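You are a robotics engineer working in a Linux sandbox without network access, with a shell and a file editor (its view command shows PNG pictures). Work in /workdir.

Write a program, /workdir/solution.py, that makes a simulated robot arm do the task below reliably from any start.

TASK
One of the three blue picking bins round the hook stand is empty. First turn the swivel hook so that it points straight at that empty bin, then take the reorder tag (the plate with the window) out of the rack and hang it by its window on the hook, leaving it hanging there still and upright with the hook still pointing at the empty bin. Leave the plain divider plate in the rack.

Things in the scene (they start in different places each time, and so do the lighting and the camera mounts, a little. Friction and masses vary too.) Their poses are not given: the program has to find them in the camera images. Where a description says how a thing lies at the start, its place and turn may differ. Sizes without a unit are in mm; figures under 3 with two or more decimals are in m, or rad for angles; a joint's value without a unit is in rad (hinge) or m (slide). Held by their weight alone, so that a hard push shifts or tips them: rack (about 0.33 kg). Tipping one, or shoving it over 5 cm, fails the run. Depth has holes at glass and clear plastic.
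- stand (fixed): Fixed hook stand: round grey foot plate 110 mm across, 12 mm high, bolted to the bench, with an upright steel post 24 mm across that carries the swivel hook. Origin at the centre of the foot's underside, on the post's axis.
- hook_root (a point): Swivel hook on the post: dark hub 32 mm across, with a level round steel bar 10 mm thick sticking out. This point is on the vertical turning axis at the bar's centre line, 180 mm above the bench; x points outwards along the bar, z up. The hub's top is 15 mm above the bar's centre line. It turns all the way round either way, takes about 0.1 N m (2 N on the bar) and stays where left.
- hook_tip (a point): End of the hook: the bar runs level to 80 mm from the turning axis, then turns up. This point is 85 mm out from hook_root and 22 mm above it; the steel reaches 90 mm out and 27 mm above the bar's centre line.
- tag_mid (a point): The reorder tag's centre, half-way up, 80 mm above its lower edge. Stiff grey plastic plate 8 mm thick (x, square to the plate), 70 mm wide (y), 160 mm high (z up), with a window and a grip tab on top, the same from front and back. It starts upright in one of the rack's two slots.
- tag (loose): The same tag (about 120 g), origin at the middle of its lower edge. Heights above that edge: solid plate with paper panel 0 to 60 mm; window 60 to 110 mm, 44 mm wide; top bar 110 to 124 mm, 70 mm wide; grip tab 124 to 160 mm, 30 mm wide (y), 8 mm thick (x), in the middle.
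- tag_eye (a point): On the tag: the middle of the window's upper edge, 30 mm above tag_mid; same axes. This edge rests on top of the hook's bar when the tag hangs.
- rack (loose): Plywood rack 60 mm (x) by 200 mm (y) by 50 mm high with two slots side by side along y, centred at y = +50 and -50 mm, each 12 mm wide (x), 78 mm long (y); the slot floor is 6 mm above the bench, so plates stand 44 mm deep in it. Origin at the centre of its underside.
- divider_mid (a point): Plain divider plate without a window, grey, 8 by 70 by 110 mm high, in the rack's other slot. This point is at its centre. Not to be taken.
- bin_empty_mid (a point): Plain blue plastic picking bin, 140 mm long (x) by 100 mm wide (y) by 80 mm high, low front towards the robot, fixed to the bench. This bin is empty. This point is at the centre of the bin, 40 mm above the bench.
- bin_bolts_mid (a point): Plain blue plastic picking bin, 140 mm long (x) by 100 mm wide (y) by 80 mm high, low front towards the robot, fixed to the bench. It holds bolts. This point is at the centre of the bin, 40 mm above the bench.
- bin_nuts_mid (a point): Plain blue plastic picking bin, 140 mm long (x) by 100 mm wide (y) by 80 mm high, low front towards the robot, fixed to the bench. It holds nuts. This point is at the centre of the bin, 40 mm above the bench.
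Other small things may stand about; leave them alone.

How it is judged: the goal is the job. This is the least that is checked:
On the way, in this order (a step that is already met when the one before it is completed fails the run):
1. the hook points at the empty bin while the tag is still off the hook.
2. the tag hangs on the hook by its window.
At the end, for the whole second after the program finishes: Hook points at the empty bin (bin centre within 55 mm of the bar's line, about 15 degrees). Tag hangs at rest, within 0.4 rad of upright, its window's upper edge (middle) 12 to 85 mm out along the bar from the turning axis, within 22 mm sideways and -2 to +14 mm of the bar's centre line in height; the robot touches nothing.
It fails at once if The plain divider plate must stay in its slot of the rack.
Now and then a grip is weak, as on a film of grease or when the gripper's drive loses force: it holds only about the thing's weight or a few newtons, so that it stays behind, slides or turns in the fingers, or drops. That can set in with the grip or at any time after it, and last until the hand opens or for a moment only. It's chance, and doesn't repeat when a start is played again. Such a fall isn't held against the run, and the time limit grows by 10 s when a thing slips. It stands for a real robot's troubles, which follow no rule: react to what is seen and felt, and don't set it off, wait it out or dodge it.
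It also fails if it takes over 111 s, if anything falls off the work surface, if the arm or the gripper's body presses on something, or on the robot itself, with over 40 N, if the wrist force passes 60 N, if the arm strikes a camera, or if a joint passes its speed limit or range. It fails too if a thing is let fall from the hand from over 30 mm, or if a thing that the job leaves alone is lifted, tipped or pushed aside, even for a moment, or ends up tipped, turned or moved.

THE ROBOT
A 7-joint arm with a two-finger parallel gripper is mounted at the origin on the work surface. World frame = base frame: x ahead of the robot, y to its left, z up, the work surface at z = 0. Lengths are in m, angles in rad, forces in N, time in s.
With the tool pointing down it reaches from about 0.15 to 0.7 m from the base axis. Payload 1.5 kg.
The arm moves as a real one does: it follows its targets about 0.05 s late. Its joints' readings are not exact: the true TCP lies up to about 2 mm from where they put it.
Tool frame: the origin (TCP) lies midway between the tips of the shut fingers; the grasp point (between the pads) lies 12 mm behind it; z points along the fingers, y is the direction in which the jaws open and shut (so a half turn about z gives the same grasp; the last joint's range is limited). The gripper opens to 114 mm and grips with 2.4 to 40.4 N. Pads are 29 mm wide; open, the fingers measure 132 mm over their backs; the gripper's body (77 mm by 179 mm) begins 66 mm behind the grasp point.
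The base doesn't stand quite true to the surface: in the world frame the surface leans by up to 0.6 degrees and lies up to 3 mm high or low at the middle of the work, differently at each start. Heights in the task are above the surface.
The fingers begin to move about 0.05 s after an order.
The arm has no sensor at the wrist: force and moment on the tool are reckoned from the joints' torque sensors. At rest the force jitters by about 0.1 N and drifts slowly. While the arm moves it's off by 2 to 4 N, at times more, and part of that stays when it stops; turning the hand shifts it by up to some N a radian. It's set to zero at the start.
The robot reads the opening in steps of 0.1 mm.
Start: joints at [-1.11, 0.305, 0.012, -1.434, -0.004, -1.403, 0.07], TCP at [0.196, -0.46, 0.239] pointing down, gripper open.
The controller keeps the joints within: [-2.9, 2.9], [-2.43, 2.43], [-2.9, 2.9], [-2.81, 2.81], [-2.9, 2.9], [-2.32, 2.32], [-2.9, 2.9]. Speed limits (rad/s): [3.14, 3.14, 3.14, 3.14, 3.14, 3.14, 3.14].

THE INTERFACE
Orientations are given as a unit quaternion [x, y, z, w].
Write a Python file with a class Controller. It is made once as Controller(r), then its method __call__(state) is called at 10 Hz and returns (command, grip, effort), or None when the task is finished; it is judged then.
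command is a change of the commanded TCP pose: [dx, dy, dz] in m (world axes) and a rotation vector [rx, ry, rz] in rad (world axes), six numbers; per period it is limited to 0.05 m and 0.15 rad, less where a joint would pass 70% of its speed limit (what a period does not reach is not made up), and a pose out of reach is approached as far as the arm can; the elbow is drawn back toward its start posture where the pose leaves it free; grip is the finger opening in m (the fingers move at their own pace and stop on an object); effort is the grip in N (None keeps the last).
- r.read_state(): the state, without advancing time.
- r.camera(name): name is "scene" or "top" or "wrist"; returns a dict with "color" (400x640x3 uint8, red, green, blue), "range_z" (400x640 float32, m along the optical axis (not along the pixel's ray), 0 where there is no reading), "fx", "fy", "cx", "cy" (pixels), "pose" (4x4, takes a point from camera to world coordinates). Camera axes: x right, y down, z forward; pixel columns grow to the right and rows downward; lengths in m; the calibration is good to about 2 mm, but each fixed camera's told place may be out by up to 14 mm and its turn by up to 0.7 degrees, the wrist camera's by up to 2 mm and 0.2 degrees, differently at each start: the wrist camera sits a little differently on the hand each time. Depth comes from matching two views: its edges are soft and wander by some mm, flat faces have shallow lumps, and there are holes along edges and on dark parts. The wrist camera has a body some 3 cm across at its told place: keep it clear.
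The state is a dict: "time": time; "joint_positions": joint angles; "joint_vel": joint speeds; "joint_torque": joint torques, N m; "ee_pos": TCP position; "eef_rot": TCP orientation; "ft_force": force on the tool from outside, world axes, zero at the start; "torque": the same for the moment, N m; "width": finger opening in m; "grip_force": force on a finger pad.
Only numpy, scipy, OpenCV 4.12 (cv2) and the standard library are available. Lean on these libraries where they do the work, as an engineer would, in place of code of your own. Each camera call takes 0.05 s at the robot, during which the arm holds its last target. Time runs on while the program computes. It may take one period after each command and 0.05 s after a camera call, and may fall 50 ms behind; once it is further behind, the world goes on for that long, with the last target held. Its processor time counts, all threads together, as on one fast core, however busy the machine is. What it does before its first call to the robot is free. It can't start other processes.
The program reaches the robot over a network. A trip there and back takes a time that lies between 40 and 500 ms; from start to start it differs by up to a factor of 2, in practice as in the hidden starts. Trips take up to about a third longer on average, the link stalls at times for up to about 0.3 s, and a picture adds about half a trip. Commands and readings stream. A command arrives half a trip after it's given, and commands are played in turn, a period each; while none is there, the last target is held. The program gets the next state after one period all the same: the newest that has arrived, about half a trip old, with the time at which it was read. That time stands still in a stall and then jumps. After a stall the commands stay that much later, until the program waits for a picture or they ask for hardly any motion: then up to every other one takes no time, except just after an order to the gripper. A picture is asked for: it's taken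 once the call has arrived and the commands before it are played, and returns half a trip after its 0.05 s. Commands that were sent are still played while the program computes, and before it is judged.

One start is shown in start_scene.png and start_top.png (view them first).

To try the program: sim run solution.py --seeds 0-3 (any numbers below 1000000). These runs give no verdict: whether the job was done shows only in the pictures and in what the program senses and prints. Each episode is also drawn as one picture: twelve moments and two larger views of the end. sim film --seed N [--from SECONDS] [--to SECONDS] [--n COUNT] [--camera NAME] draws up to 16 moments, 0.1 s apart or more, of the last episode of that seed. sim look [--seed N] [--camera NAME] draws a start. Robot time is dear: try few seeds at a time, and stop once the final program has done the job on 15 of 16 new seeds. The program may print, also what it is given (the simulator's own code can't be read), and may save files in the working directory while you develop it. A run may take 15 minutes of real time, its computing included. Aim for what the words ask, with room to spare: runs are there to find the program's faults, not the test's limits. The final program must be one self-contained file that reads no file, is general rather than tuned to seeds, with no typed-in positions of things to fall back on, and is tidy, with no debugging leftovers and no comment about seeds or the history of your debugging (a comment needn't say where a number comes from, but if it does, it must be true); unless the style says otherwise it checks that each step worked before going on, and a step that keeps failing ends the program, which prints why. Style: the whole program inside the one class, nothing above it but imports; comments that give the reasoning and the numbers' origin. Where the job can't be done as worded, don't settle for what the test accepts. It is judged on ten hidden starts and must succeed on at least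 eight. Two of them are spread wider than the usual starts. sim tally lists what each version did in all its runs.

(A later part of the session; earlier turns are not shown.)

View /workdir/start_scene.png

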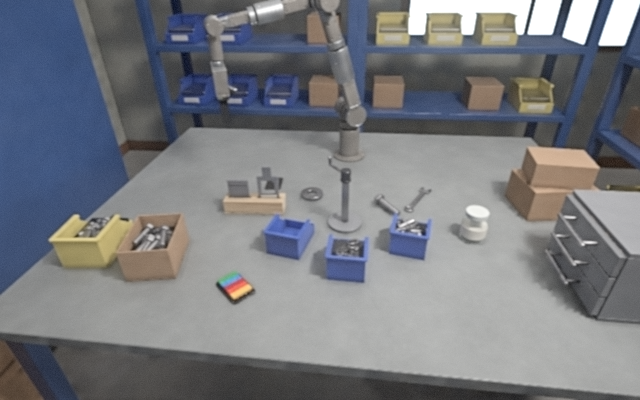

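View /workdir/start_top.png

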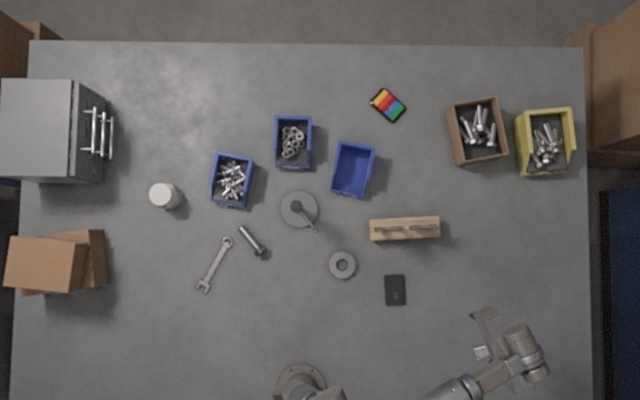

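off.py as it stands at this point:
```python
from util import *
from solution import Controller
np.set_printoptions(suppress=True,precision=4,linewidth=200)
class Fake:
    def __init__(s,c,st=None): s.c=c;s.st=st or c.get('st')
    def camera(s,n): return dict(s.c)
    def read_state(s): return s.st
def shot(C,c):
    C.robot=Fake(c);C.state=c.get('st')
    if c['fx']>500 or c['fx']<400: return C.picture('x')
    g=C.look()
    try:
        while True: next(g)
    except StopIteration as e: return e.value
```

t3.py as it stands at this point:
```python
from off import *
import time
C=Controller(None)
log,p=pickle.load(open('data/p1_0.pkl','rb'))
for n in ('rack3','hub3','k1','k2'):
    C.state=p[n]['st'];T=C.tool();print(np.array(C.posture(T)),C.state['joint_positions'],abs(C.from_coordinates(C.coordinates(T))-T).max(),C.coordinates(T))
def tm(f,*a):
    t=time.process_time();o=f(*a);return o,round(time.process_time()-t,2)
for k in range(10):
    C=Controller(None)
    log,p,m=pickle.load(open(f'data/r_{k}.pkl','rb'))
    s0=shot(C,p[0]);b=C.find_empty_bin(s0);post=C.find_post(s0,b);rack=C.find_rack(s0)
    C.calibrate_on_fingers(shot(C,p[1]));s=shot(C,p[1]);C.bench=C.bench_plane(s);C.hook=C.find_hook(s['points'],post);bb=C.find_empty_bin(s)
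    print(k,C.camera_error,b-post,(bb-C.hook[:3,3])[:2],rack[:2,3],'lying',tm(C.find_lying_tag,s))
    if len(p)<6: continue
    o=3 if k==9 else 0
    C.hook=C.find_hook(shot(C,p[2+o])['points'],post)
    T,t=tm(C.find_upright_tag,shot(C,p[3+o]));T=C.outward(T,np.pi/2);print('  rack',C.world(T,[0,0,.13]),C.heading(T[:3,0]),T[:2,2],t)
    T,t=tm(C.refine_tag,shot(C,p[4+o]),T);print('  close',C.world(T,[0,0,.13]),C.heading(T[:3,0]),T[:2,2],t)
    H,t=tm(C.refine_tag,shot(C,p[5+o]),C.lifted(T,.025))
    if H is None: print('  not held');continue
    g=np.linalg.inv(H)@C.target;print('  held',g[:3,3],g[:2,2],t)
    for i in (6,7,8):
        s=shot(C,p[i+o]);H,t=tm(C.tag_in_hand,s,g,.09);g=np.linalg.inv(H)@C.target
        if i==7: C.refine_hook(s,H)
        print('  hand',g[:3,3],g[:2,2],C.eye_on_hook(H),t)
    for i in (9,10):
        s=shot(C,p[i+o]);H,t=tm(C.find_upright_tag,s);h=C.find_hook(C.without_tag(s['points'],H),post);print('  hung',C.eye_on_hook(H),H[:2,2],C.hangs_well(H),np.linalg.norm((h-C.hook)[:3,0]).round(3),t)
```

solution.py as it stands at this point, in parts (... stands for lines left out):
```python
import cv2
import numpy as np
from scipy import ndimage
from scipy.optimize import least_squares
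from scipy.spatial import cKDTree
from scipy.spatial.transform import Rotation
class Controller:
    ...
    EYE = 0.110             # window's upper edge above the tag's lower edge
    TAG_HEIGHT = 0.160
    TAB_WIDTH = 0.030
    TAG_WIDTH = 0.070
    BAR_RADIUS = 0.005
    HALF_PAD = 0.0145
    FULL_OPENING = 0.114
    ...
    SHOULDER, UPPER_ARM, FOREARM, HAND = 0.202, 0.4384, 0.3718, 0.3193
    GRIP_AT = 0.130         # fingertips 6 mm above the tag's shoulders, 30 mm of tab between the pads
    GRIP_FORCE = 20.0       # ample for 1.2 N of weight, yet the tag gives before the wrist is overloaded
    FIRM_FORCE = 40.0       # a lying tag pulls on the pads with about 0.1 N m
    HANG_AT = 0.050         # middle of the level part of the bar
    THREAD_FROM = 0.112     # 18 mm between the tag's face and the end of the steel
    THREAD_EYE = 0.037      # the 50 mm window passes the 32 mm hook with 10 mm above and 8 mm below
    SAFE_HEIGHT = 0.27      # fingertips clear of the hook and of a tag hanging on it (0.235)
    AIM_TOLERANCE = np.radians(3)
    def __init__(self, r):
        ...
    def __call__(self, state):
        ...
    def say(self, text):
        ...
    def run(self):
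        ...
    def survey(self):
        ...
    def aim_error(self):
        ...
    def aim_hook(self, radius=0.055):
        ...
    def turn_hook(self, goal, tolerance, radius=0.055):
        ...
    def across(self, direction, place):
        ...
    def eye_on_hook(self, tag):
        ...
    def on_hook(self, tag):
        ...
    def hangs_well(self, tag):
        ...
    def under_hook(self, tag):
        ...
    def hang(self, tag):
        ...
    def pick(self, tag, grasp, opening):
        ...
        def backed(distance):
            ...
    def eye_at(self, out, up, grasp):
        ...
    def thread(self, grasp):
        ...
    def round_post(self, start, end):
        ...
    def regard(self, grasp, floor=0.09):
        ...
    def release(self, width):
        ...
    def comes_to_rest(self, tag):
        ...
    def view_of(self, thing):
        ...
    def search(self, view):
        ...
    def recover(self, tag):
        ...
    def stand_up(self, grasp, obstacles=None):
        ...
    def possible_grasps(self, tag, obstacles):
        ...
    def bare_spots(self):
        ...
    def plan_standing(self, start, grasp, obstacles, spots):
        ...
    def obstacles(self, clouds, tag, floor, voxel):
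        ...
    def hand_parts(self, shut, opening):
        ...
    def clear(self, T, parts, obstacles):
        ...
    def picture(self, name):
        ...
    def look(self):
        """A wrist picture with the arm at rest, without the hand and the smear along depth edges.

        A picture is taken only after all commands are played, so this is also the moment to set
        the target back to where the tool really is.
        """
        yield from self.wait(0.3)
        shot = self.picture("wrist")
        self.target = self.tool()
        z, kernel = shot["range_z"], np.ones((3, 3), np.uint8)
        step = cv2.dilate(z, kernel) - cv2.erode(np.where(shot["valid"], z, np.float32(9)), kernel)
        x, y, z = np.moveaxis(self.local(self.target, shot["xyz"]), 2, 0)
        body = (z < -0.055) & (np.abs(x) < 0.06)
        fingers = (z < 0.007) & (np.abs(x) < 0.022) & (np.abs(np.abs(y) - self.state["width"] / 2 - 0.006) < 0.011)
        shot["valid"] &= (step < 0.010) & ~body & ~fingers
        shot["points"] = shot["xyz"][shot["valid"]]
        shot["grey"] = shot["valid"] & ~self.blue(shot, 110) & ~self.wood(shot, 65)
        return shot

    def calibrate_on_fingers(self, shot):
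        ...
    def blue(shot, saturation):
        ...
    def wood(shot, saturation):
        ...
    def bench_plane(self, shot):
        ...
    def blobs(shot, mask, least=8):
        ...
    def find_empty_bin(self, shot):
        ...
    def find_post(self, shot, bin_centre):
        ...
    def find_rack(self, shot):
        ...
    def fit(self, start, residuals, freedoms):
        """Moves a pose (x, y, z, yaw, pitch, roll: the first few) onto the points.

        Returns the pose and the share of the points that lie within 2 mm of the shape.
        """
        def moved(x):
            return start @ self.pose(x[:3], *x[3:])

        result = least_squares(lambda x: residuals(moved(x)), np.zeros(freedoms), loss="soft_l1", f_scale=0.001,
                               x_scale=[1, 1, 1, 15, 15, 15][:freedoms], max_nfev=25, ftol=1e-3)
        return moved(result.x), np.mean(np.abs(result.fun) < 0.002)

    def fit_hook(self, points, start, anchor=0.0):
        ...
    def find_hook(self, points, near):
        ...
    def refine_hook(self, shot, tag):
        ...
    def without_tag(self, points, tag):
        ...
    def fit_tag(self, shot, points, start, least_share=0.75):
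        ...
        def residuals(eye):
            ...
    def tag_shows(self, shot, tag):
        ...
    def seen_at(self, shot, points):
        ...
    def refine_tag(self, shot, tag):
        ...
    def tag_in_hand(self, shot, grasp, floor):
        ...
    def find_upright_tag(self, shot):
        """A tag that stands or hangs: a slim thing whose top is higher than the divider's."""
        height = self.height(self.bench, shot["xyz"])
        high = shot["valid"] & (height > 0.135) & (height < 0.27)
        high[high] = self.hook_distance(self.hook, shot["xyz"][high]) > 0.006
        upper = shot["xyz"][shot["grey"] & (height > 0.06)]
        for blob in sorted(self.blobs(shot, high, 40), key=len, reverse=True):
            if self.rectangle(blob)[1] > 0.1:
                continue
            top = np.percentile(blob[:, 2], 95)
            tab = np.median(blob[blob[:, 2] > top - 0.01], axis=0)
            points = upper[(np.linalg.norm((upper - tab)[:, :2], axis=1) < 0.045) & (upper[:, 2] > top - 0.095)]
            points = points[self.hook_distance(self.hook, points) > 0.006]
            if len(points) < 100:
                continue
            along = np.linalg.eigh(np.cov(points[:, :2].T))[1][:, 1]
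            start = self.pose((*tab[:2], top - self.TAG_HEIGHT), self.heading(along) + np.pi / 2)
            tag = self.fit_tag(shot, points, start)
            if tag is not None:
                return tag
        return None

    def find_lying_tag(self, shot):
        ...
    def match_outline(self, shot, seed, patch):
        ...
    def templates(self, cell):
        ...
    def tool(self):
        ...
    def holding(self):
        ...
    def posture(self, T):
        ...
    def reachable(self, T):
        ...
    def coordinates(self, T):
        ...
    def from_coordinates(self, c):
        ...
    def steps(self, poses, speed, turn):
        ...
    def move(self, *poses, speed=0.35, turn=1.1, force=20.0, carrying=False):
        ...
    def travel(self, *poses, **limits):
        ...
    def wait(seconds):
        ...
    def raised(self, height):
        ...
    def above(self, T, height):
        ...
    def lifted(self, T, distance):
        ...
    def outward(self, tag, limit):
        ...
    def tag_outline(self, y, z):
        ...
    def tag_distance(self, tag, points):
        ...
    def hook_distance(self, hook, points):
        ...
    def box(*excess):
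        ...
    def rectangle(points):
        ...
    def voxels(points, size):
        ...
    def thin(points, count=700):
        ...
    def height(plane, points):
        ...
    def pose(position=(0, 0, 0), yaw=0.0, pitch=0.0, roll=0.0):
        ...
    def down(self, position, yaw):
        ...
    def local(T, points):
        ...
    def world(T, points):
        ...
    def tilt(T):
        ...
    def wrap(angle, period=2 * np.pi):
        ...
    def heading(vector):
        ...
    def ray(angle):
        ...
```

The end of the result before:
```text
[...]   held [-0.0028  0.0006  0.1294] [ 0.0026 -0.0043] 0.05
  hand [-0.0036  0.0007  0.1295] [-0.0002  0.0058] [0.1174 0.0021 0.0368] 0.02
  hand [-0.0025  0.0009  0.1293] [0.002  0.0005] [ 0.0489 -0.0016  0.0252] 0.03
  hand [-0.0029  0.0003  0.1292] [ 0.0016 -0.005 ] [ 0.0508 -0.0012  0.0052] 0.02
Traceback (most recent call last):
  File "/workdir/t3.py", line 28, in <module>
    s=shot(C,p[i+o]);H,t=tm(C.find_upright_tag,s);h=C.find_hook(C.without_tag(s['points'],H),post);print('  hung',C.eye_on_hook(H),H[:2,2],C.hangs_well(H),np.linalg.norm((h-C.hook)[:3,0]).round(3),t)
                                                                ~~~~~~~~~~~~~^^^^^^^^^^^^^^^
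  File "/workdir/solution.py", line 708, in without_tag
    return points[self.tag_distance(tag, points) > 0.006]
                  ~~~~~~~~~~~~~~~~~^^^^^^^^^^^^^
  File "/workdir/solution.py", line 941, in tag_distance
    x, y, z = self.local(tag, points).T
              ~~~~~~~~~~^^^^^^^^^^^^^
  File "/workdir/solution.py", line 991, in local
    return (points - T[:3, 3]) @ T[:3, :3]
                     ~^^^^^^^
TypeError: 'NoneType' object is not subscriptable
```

```bash
cd /workdir; wc solution.py; cat > t4.py <<'E'
from off import *
C=Controller(None)
log,p,m=pickle.load(open(f'data/r_0.pkl','rb'));C.bench,C.hook=m['bench'],m['hook']
s=shot(C,p[9])
of=C.fit
def f(*a):
    o=of(*a);print('fit',C.eye_on_hook(a[0]@C.pose((0,0,-.11))),C.local(C.hook,o[0][:3,3]),o[1]);return o
C.fit=f
ts=C.tag_shows
def g(shot,tag):
        self=C
        side = np.sign(self.local(tag, shot["pose"][:3, 3])[0])
        y, z = np.mgrid[-0.032:0.033:0.004, 0.003:0.16:0.004].reshape(2, -1)
        face = np.c_[np.full(len(y), side * 0.004), y, z][self.tag_outline(y, z) < -0.002]
        seen, valid, beyond = self.seen_at(shot, self.world(tag, face))
        there = valid & (self.tag_distance(tag, seen) < 0.003)
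        missing = valid & ~there & (beyond > 0.004)
        print(len(face),valid.sum(),there.sum(),missing.sum());print(face[missing][::5],C.local(tag,seen[missing])[::5]);return ts(shot,tag)
C.tag_shows=g
print(C.find_upright_tag(s))
h=hm(p[9],0,.25);h[~s['valid']]=0
cv2.imwrite('m.png',cv2.resize(np.hstack([p[9]['color'][120:330,220:440,::-1],h[120:330,220:440]]),None,fx=3,fy=3,interpolation=0))
E
python3 t4.py
```

View /workdir/m.png

```text
 1011  6419 53132 solution.py
fit [ 0.052  -0.0013  0.0057] [ 0.0667 -0.0263  0.1002] 0.29260935143288086
None
```

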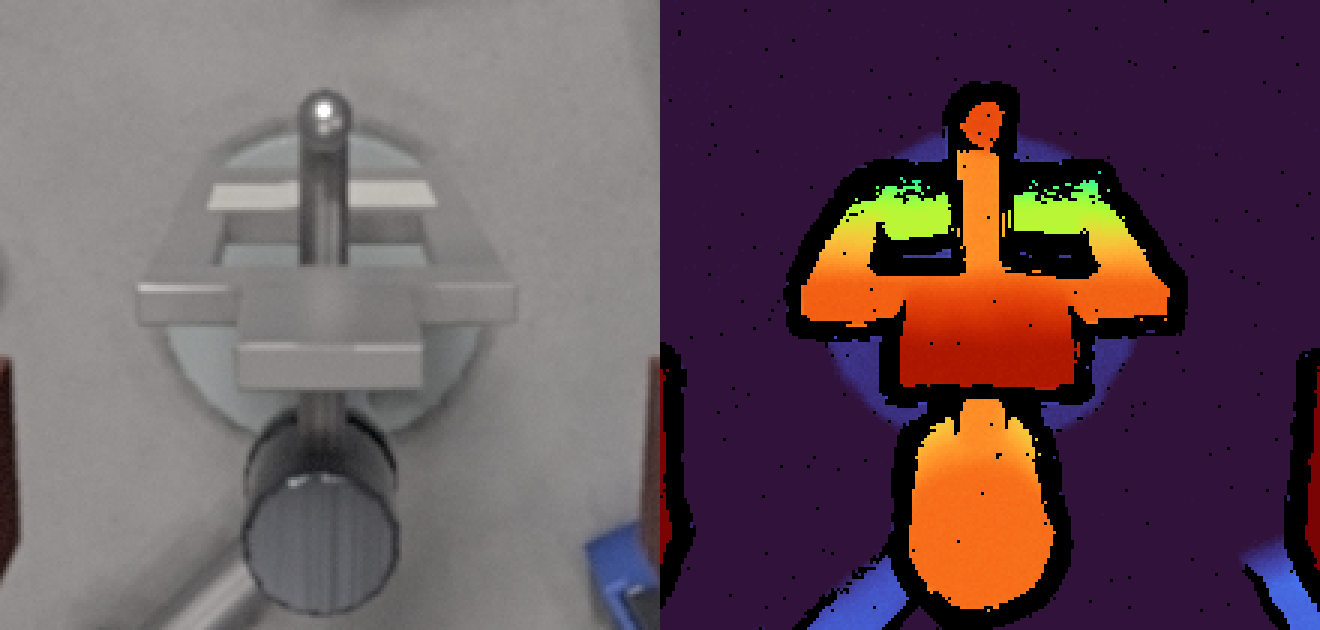

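```bash
cd /workdir; cat >> t4.py <<'E'
ft=C.fit_tag
def h(shot,points,start,*a):
    print(np.linalg.inv(C.hook)@start,len(points),np.percentile(C.tag_distance(start,points),[5,25,50,75,95]),np.percentile(C.local(C.hook,points),[1,25,50,75,99],axis=0));return ft(shot,points,start,*a)
C.fit_tag=h
C.find_upright_tag(s)
E
python3 t4.py; sed -n 1,12p solution.py; awk 'length>120' solution.py
```

```text
fit [ 0.052  -0.0013  0.0057] [ 0.0667 -0.0263  0.1002] 0.29260935143288086
None
[[-1.      0.0077  0.      0.052 ]
 [-0.0077 -1.      0.     -0.0013]
 [ 0.      0.      1.     -0.1043]
 [ 0.      0.      0.      1.    ]] 9274 [-0.002  -0.0008  0.0522  0.0697  0.0804] [[ 0.0382 -0.0455 -0.0297]
 [ 0.0481 -0.0439  0.0387]
 [ 0.053  -0.0054  0.0997]
 [ 0.0546  0.0402  0.1196]
 [ 0.0617  0.0413  0.1324]]
fit [ 0.052  -0.0013  0.0057] [ 0.0667 -0.0263  0.1002] 0.29260935143288086
import cv2
import numpy as np
from scipy import ndimage
from scipy.optimize import least_squares
from scipy.spatial import cKDTree
from scipy.spatial.transform import Rotation


class Controller:
    """Turns the swivel hook to the empty bin and hangs the reorder tag on it.

    The fixed cameras are told up to some 30 mm wrong at the bench, so they only say where to
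            obstacles = self.obstacles([*self.views, self.tall_things], self.target @ np.linalg.inv(grasp), 0.015, 0.008)
            if all(self.reachable(T) and self.clear(T, self.hand_parts(width, width + 0.018), obstacles) for T in poses):
                flat = (np.abs((points - centre) @ axes[:, 0]) < 0.002) & (np.linalg.norm(points - centre, axis=1) < reach)
        forearm = np.arctan2(out, up) + np.arctan2(self.UPPER_ARM * np.sin(bend), self.FOREARM + self.UPPER_ARM * np.cos(bend))
```

```bash
cd /workdir; python3 - <<'E'
s=open('solution.py').read()
def rep(a,b):
    global s
    assert s.count(a)==1,a
    s=s.replace(a,b)
rep('''        fingers = (z < 0.007) & (np.abs(x) < 0.022) & (np.abs(np.abs(y) - self.state["width"] / 2 - 0.006) < 0.011)
''','''        fingers = (z < 0.007) & (np.abs(x) < 0.022)
        if self.jaws == 0:
            fingers &= np.abs(y) > self.state["width"] / 2 - 0.005      # keep what is held between them
''')
rep('''            points = upper[(np.linalg.norm((upper - tab)[:, :2], axis=1) < 0.045) & (upper[:, 2] > top - 0.095)]
''','''            below = (np.linalg.norm((upper - tab)[:, :2], axis=1) < 0.045) & (np.abs(top - upper[:, 2] - 0.045) < 0.05)
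            points = upper[below]
''')
rep('''x_scale=[1, 1, 1, 15, 15, 15][:freedoms]''','''x_scale=np.repeat([0.005, 0.075], 3)[:freedoms]''')
open('solution.py','w').write(s)
E
sed -i "s/        s=shot(C,p\[i+o\]);H,t=tm(C.find_upright_tag/        C.jaws=.1;s=shot(C,p[i+o]);H,t=tm(C.find_upright_tag/" t3.py; OMP_NUM_THREADS=1 python3 t3.py | tail -n +5
```

```text
0 [-0.0018 -0.0003  0.    ] [0.1018 0.1805 0.    ] [0.0996 0.1799] [ 0.4738 -0.2071] lying (None, 0.6)
  rack [ 0.4582 -0.16    0.1325] 0.010347489173822853 [-0.0033 -0.0108] 0.02
  close [ 0.4583 -0.1602  0.1325] -0.006903670904493887 [-0.0022 -0.0063] 0.04
  held [-0.0028  0.0002  0.1293] [0.0025 0.0005] 0.04
  hand [-0.0036 -0.0012  0.1295] [-0.0008  0.0238] [0.1174 0.0037 0.0368] 0.02
  hand [-0.0025 -0.0011  0.1292] [0.0019 0.0154] [0.0489 0.     0.0253] 0.03
  hand [-0.0029 -0.001   0.1293] [0.0011 0.0195] [ 0.0508 -0.0004  0.0051] 0.03
  hung [ 0.0506 -0.0017  0.005 ] [ 0.0175 -0.0137] True 0.009 0.02
  hung [0.0506 0.0012 0.0051] [ 0.0116 -0.007 ] True 0.011 0.04
1 [-0.001  -0.0021  0.    ] [0.1904 0.0842 0.    ] [0.1879 0.0738] [ 0.4033 -0.2345] lying (None, 0.66)
  rack [ 0.4076 -0.3014  0.1371] -0.09929274681265209 [ 0.0059 -0.0036] 0.03
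  close [ 0.4084 -0.3028  0.137 ] -0.11168475984168647 [ 0.0142 -0.0078] 0.05
  held [-0.002  -0.0007  0.13  ] [-0.0053  0.0208] 0.06
  hand [-0.0025 -0.0003  0.1303] [-0.0032  0.0039] [ 0.1115 -0.0024  0.036 ] 0.03
  hand [-0.0021 -0.0001  0.1298] [-0.0072  0.0025] [ 0.0477 -0.0031  0.0259] 0.02
  hand [-0.002  -0.0001  0.1298] [-0.007   0.0027] [ 0.0501 -0.0007  0.0048] 0.02
  hung [ 0.0497 -0.0006  0.0046] [ 0.0308 -0.0261] True 0.019 0.03
  hung [ 0.0498 -0.0012  0.0047] [ 0.029  -0.0259] True 0.014 0.03
2 [-0.0001  0.0005  0.    ] [ 0.1462 -0.1444  0.    ] [ 0.1411 -0.149 ] [ 0.3971 -0.2373] lying (None, 0.87)
3 [-0.0015  0.0003  0.    ] [ 0.1296 -0.1448  0.    ] [ 0.1226 -0.1537] [ 0.4252 -0.1722] lying (None, 0.69)
  rack [ 0.4255 -0.1251  0.1377] 0.2269138662862788 [ 0.003  -0.0028] 0.03
  close [ 0.426  -0.1255  0.1374] 0.22117014699536772 [0.0094 0.0044] 0.04
  held [-0.0026 -0.0025  0.1293] [-0.0056  0.0176] 0.04
  hand [-0.0037 -0.0032  0.1295] [-0.0101  0.0005] [ 0.1156 -0.0002  0.037 ] 0.03
  hand [-0.0023 -0.0021  0.1293] [-0.0069 -0.0005] [ 0.045  -0.0007  0.0249] 0.03
  hand [-0.0027 -0.0025  0.1293] [-0.0069  0.0221] [ 0.0509 -0.0009  0.0058] 0.02
  hung [ 0.0508 -0.0018  0.0048] [-0.021  -0.0341] True 0.001 0.03
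  hung [ 0.0507 -0.0022  0.0049] [-0.0182 -0.0305] True 0.016 0.03
4 [-0.0017 -0.0013  0.    ] [ 0.1466 -0.1383  0.    ] [ 0.1454 -0.1479] [ 0.5001 -0.3027] lying (None, 0.6)
  rack [ 0.5101 -0.2452  0.1388] -0.1813260277743661 [ 0.0157 -0.0145] 0.02
  close [ 0.5105 -0.2447  0.1385] -0.18101276938304273 [ 0.0152 -0.0006] 0.03
  held [-0.0029  0.0006  0.1284] [-0.004   0.0108] 0.04
  hand [-0.0031  0.001   0.1283] [-0.0034  0.0043] [ 0.112  -0.0042  0.0372] 0.02
  hand [-0.0032  0.0005  0.1283] [-0.0037  0.0164] [ 0.0498 -0.0005  0.0243] 0.02
  hand [-0.003   0.0002  0.128 ] [-0.003   0.0082] [ 0.0504 -0.      0.0058] 0.02
  hung [0.0501 0.0007 0.0045] [ 0.0033 -0.016 ] True 0.005 0.03
  hung [ 0.0501 -0.0018  0.0045] [-0.0028 -0.0219] True 0.007 0.03
5 [-0.0001 -0.0011  0.    ] [0.0917 0.1775 0.    ] [0.0836 0.1789] [ 0.4495 -0.3755] lying (None, 0.32)
  rack [ 0.4573 -0.3197  0.1343] -0.22074017332310583 [ 0.0026 -0.0155] 0.02
  close [ 0.458 -0.32   0.134] -0.23916164947654625 [ 0.001  -0.0079] 0.03
  held [-0.0013 -0.0001  0.1289] [-0.0039  0.0084] 0.04
  hand [0.0007 0.0026 0.129 ] [-0.0063  0.0139] [ 0.1136 -0.0042  0.037 ] 0.03
  hand [-0.0011 -0.0004  0.1289] [-0.0047  0.0094] [0.0508 0.0008 0.0248] 0.03
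  hand [-0.0013 -0.0006  0.1289] [-0.0044  0.0086] [0.0504 0.0004 0.0052] 0.02
  hung [0.0505 0.0001 0.0051] [-0.0174 -0.0078] True 0.006 0.02
  hung [0.0504 0.0007 0.0051] [-0.0153 -0.0041] True 0.005 0.02
6 [-0.0017 -0.0019  0.    ] [ 0.1322 -0.129   0.    ] [ 0.1299 -0.1331] [ 0.4983 -0.3618] lying (None, 0.21)
  rack [ 0.4996 -0.3028  0.1366] -0.08001323428819995 [0.0025 0.0051] 0.03
  close [ 0.4998 -0.3035  0.1362] -0.07081687574026865 [ 0.0134 -0.0056] 0.04
  held [-0.0016  0.0003  0.1551] [-0.0049 -0.0091] 0.06
Traceback (most recent call last):
  File "/workdir/t3.py", line 24, in <module>
    s=shot(C,p[i+o]);H,t=tm(C.tag_in_hand,s,g,.09);g=np.linalg.inv(H)@C.target
             ~^^^^^
IndexError: list index out of range
```

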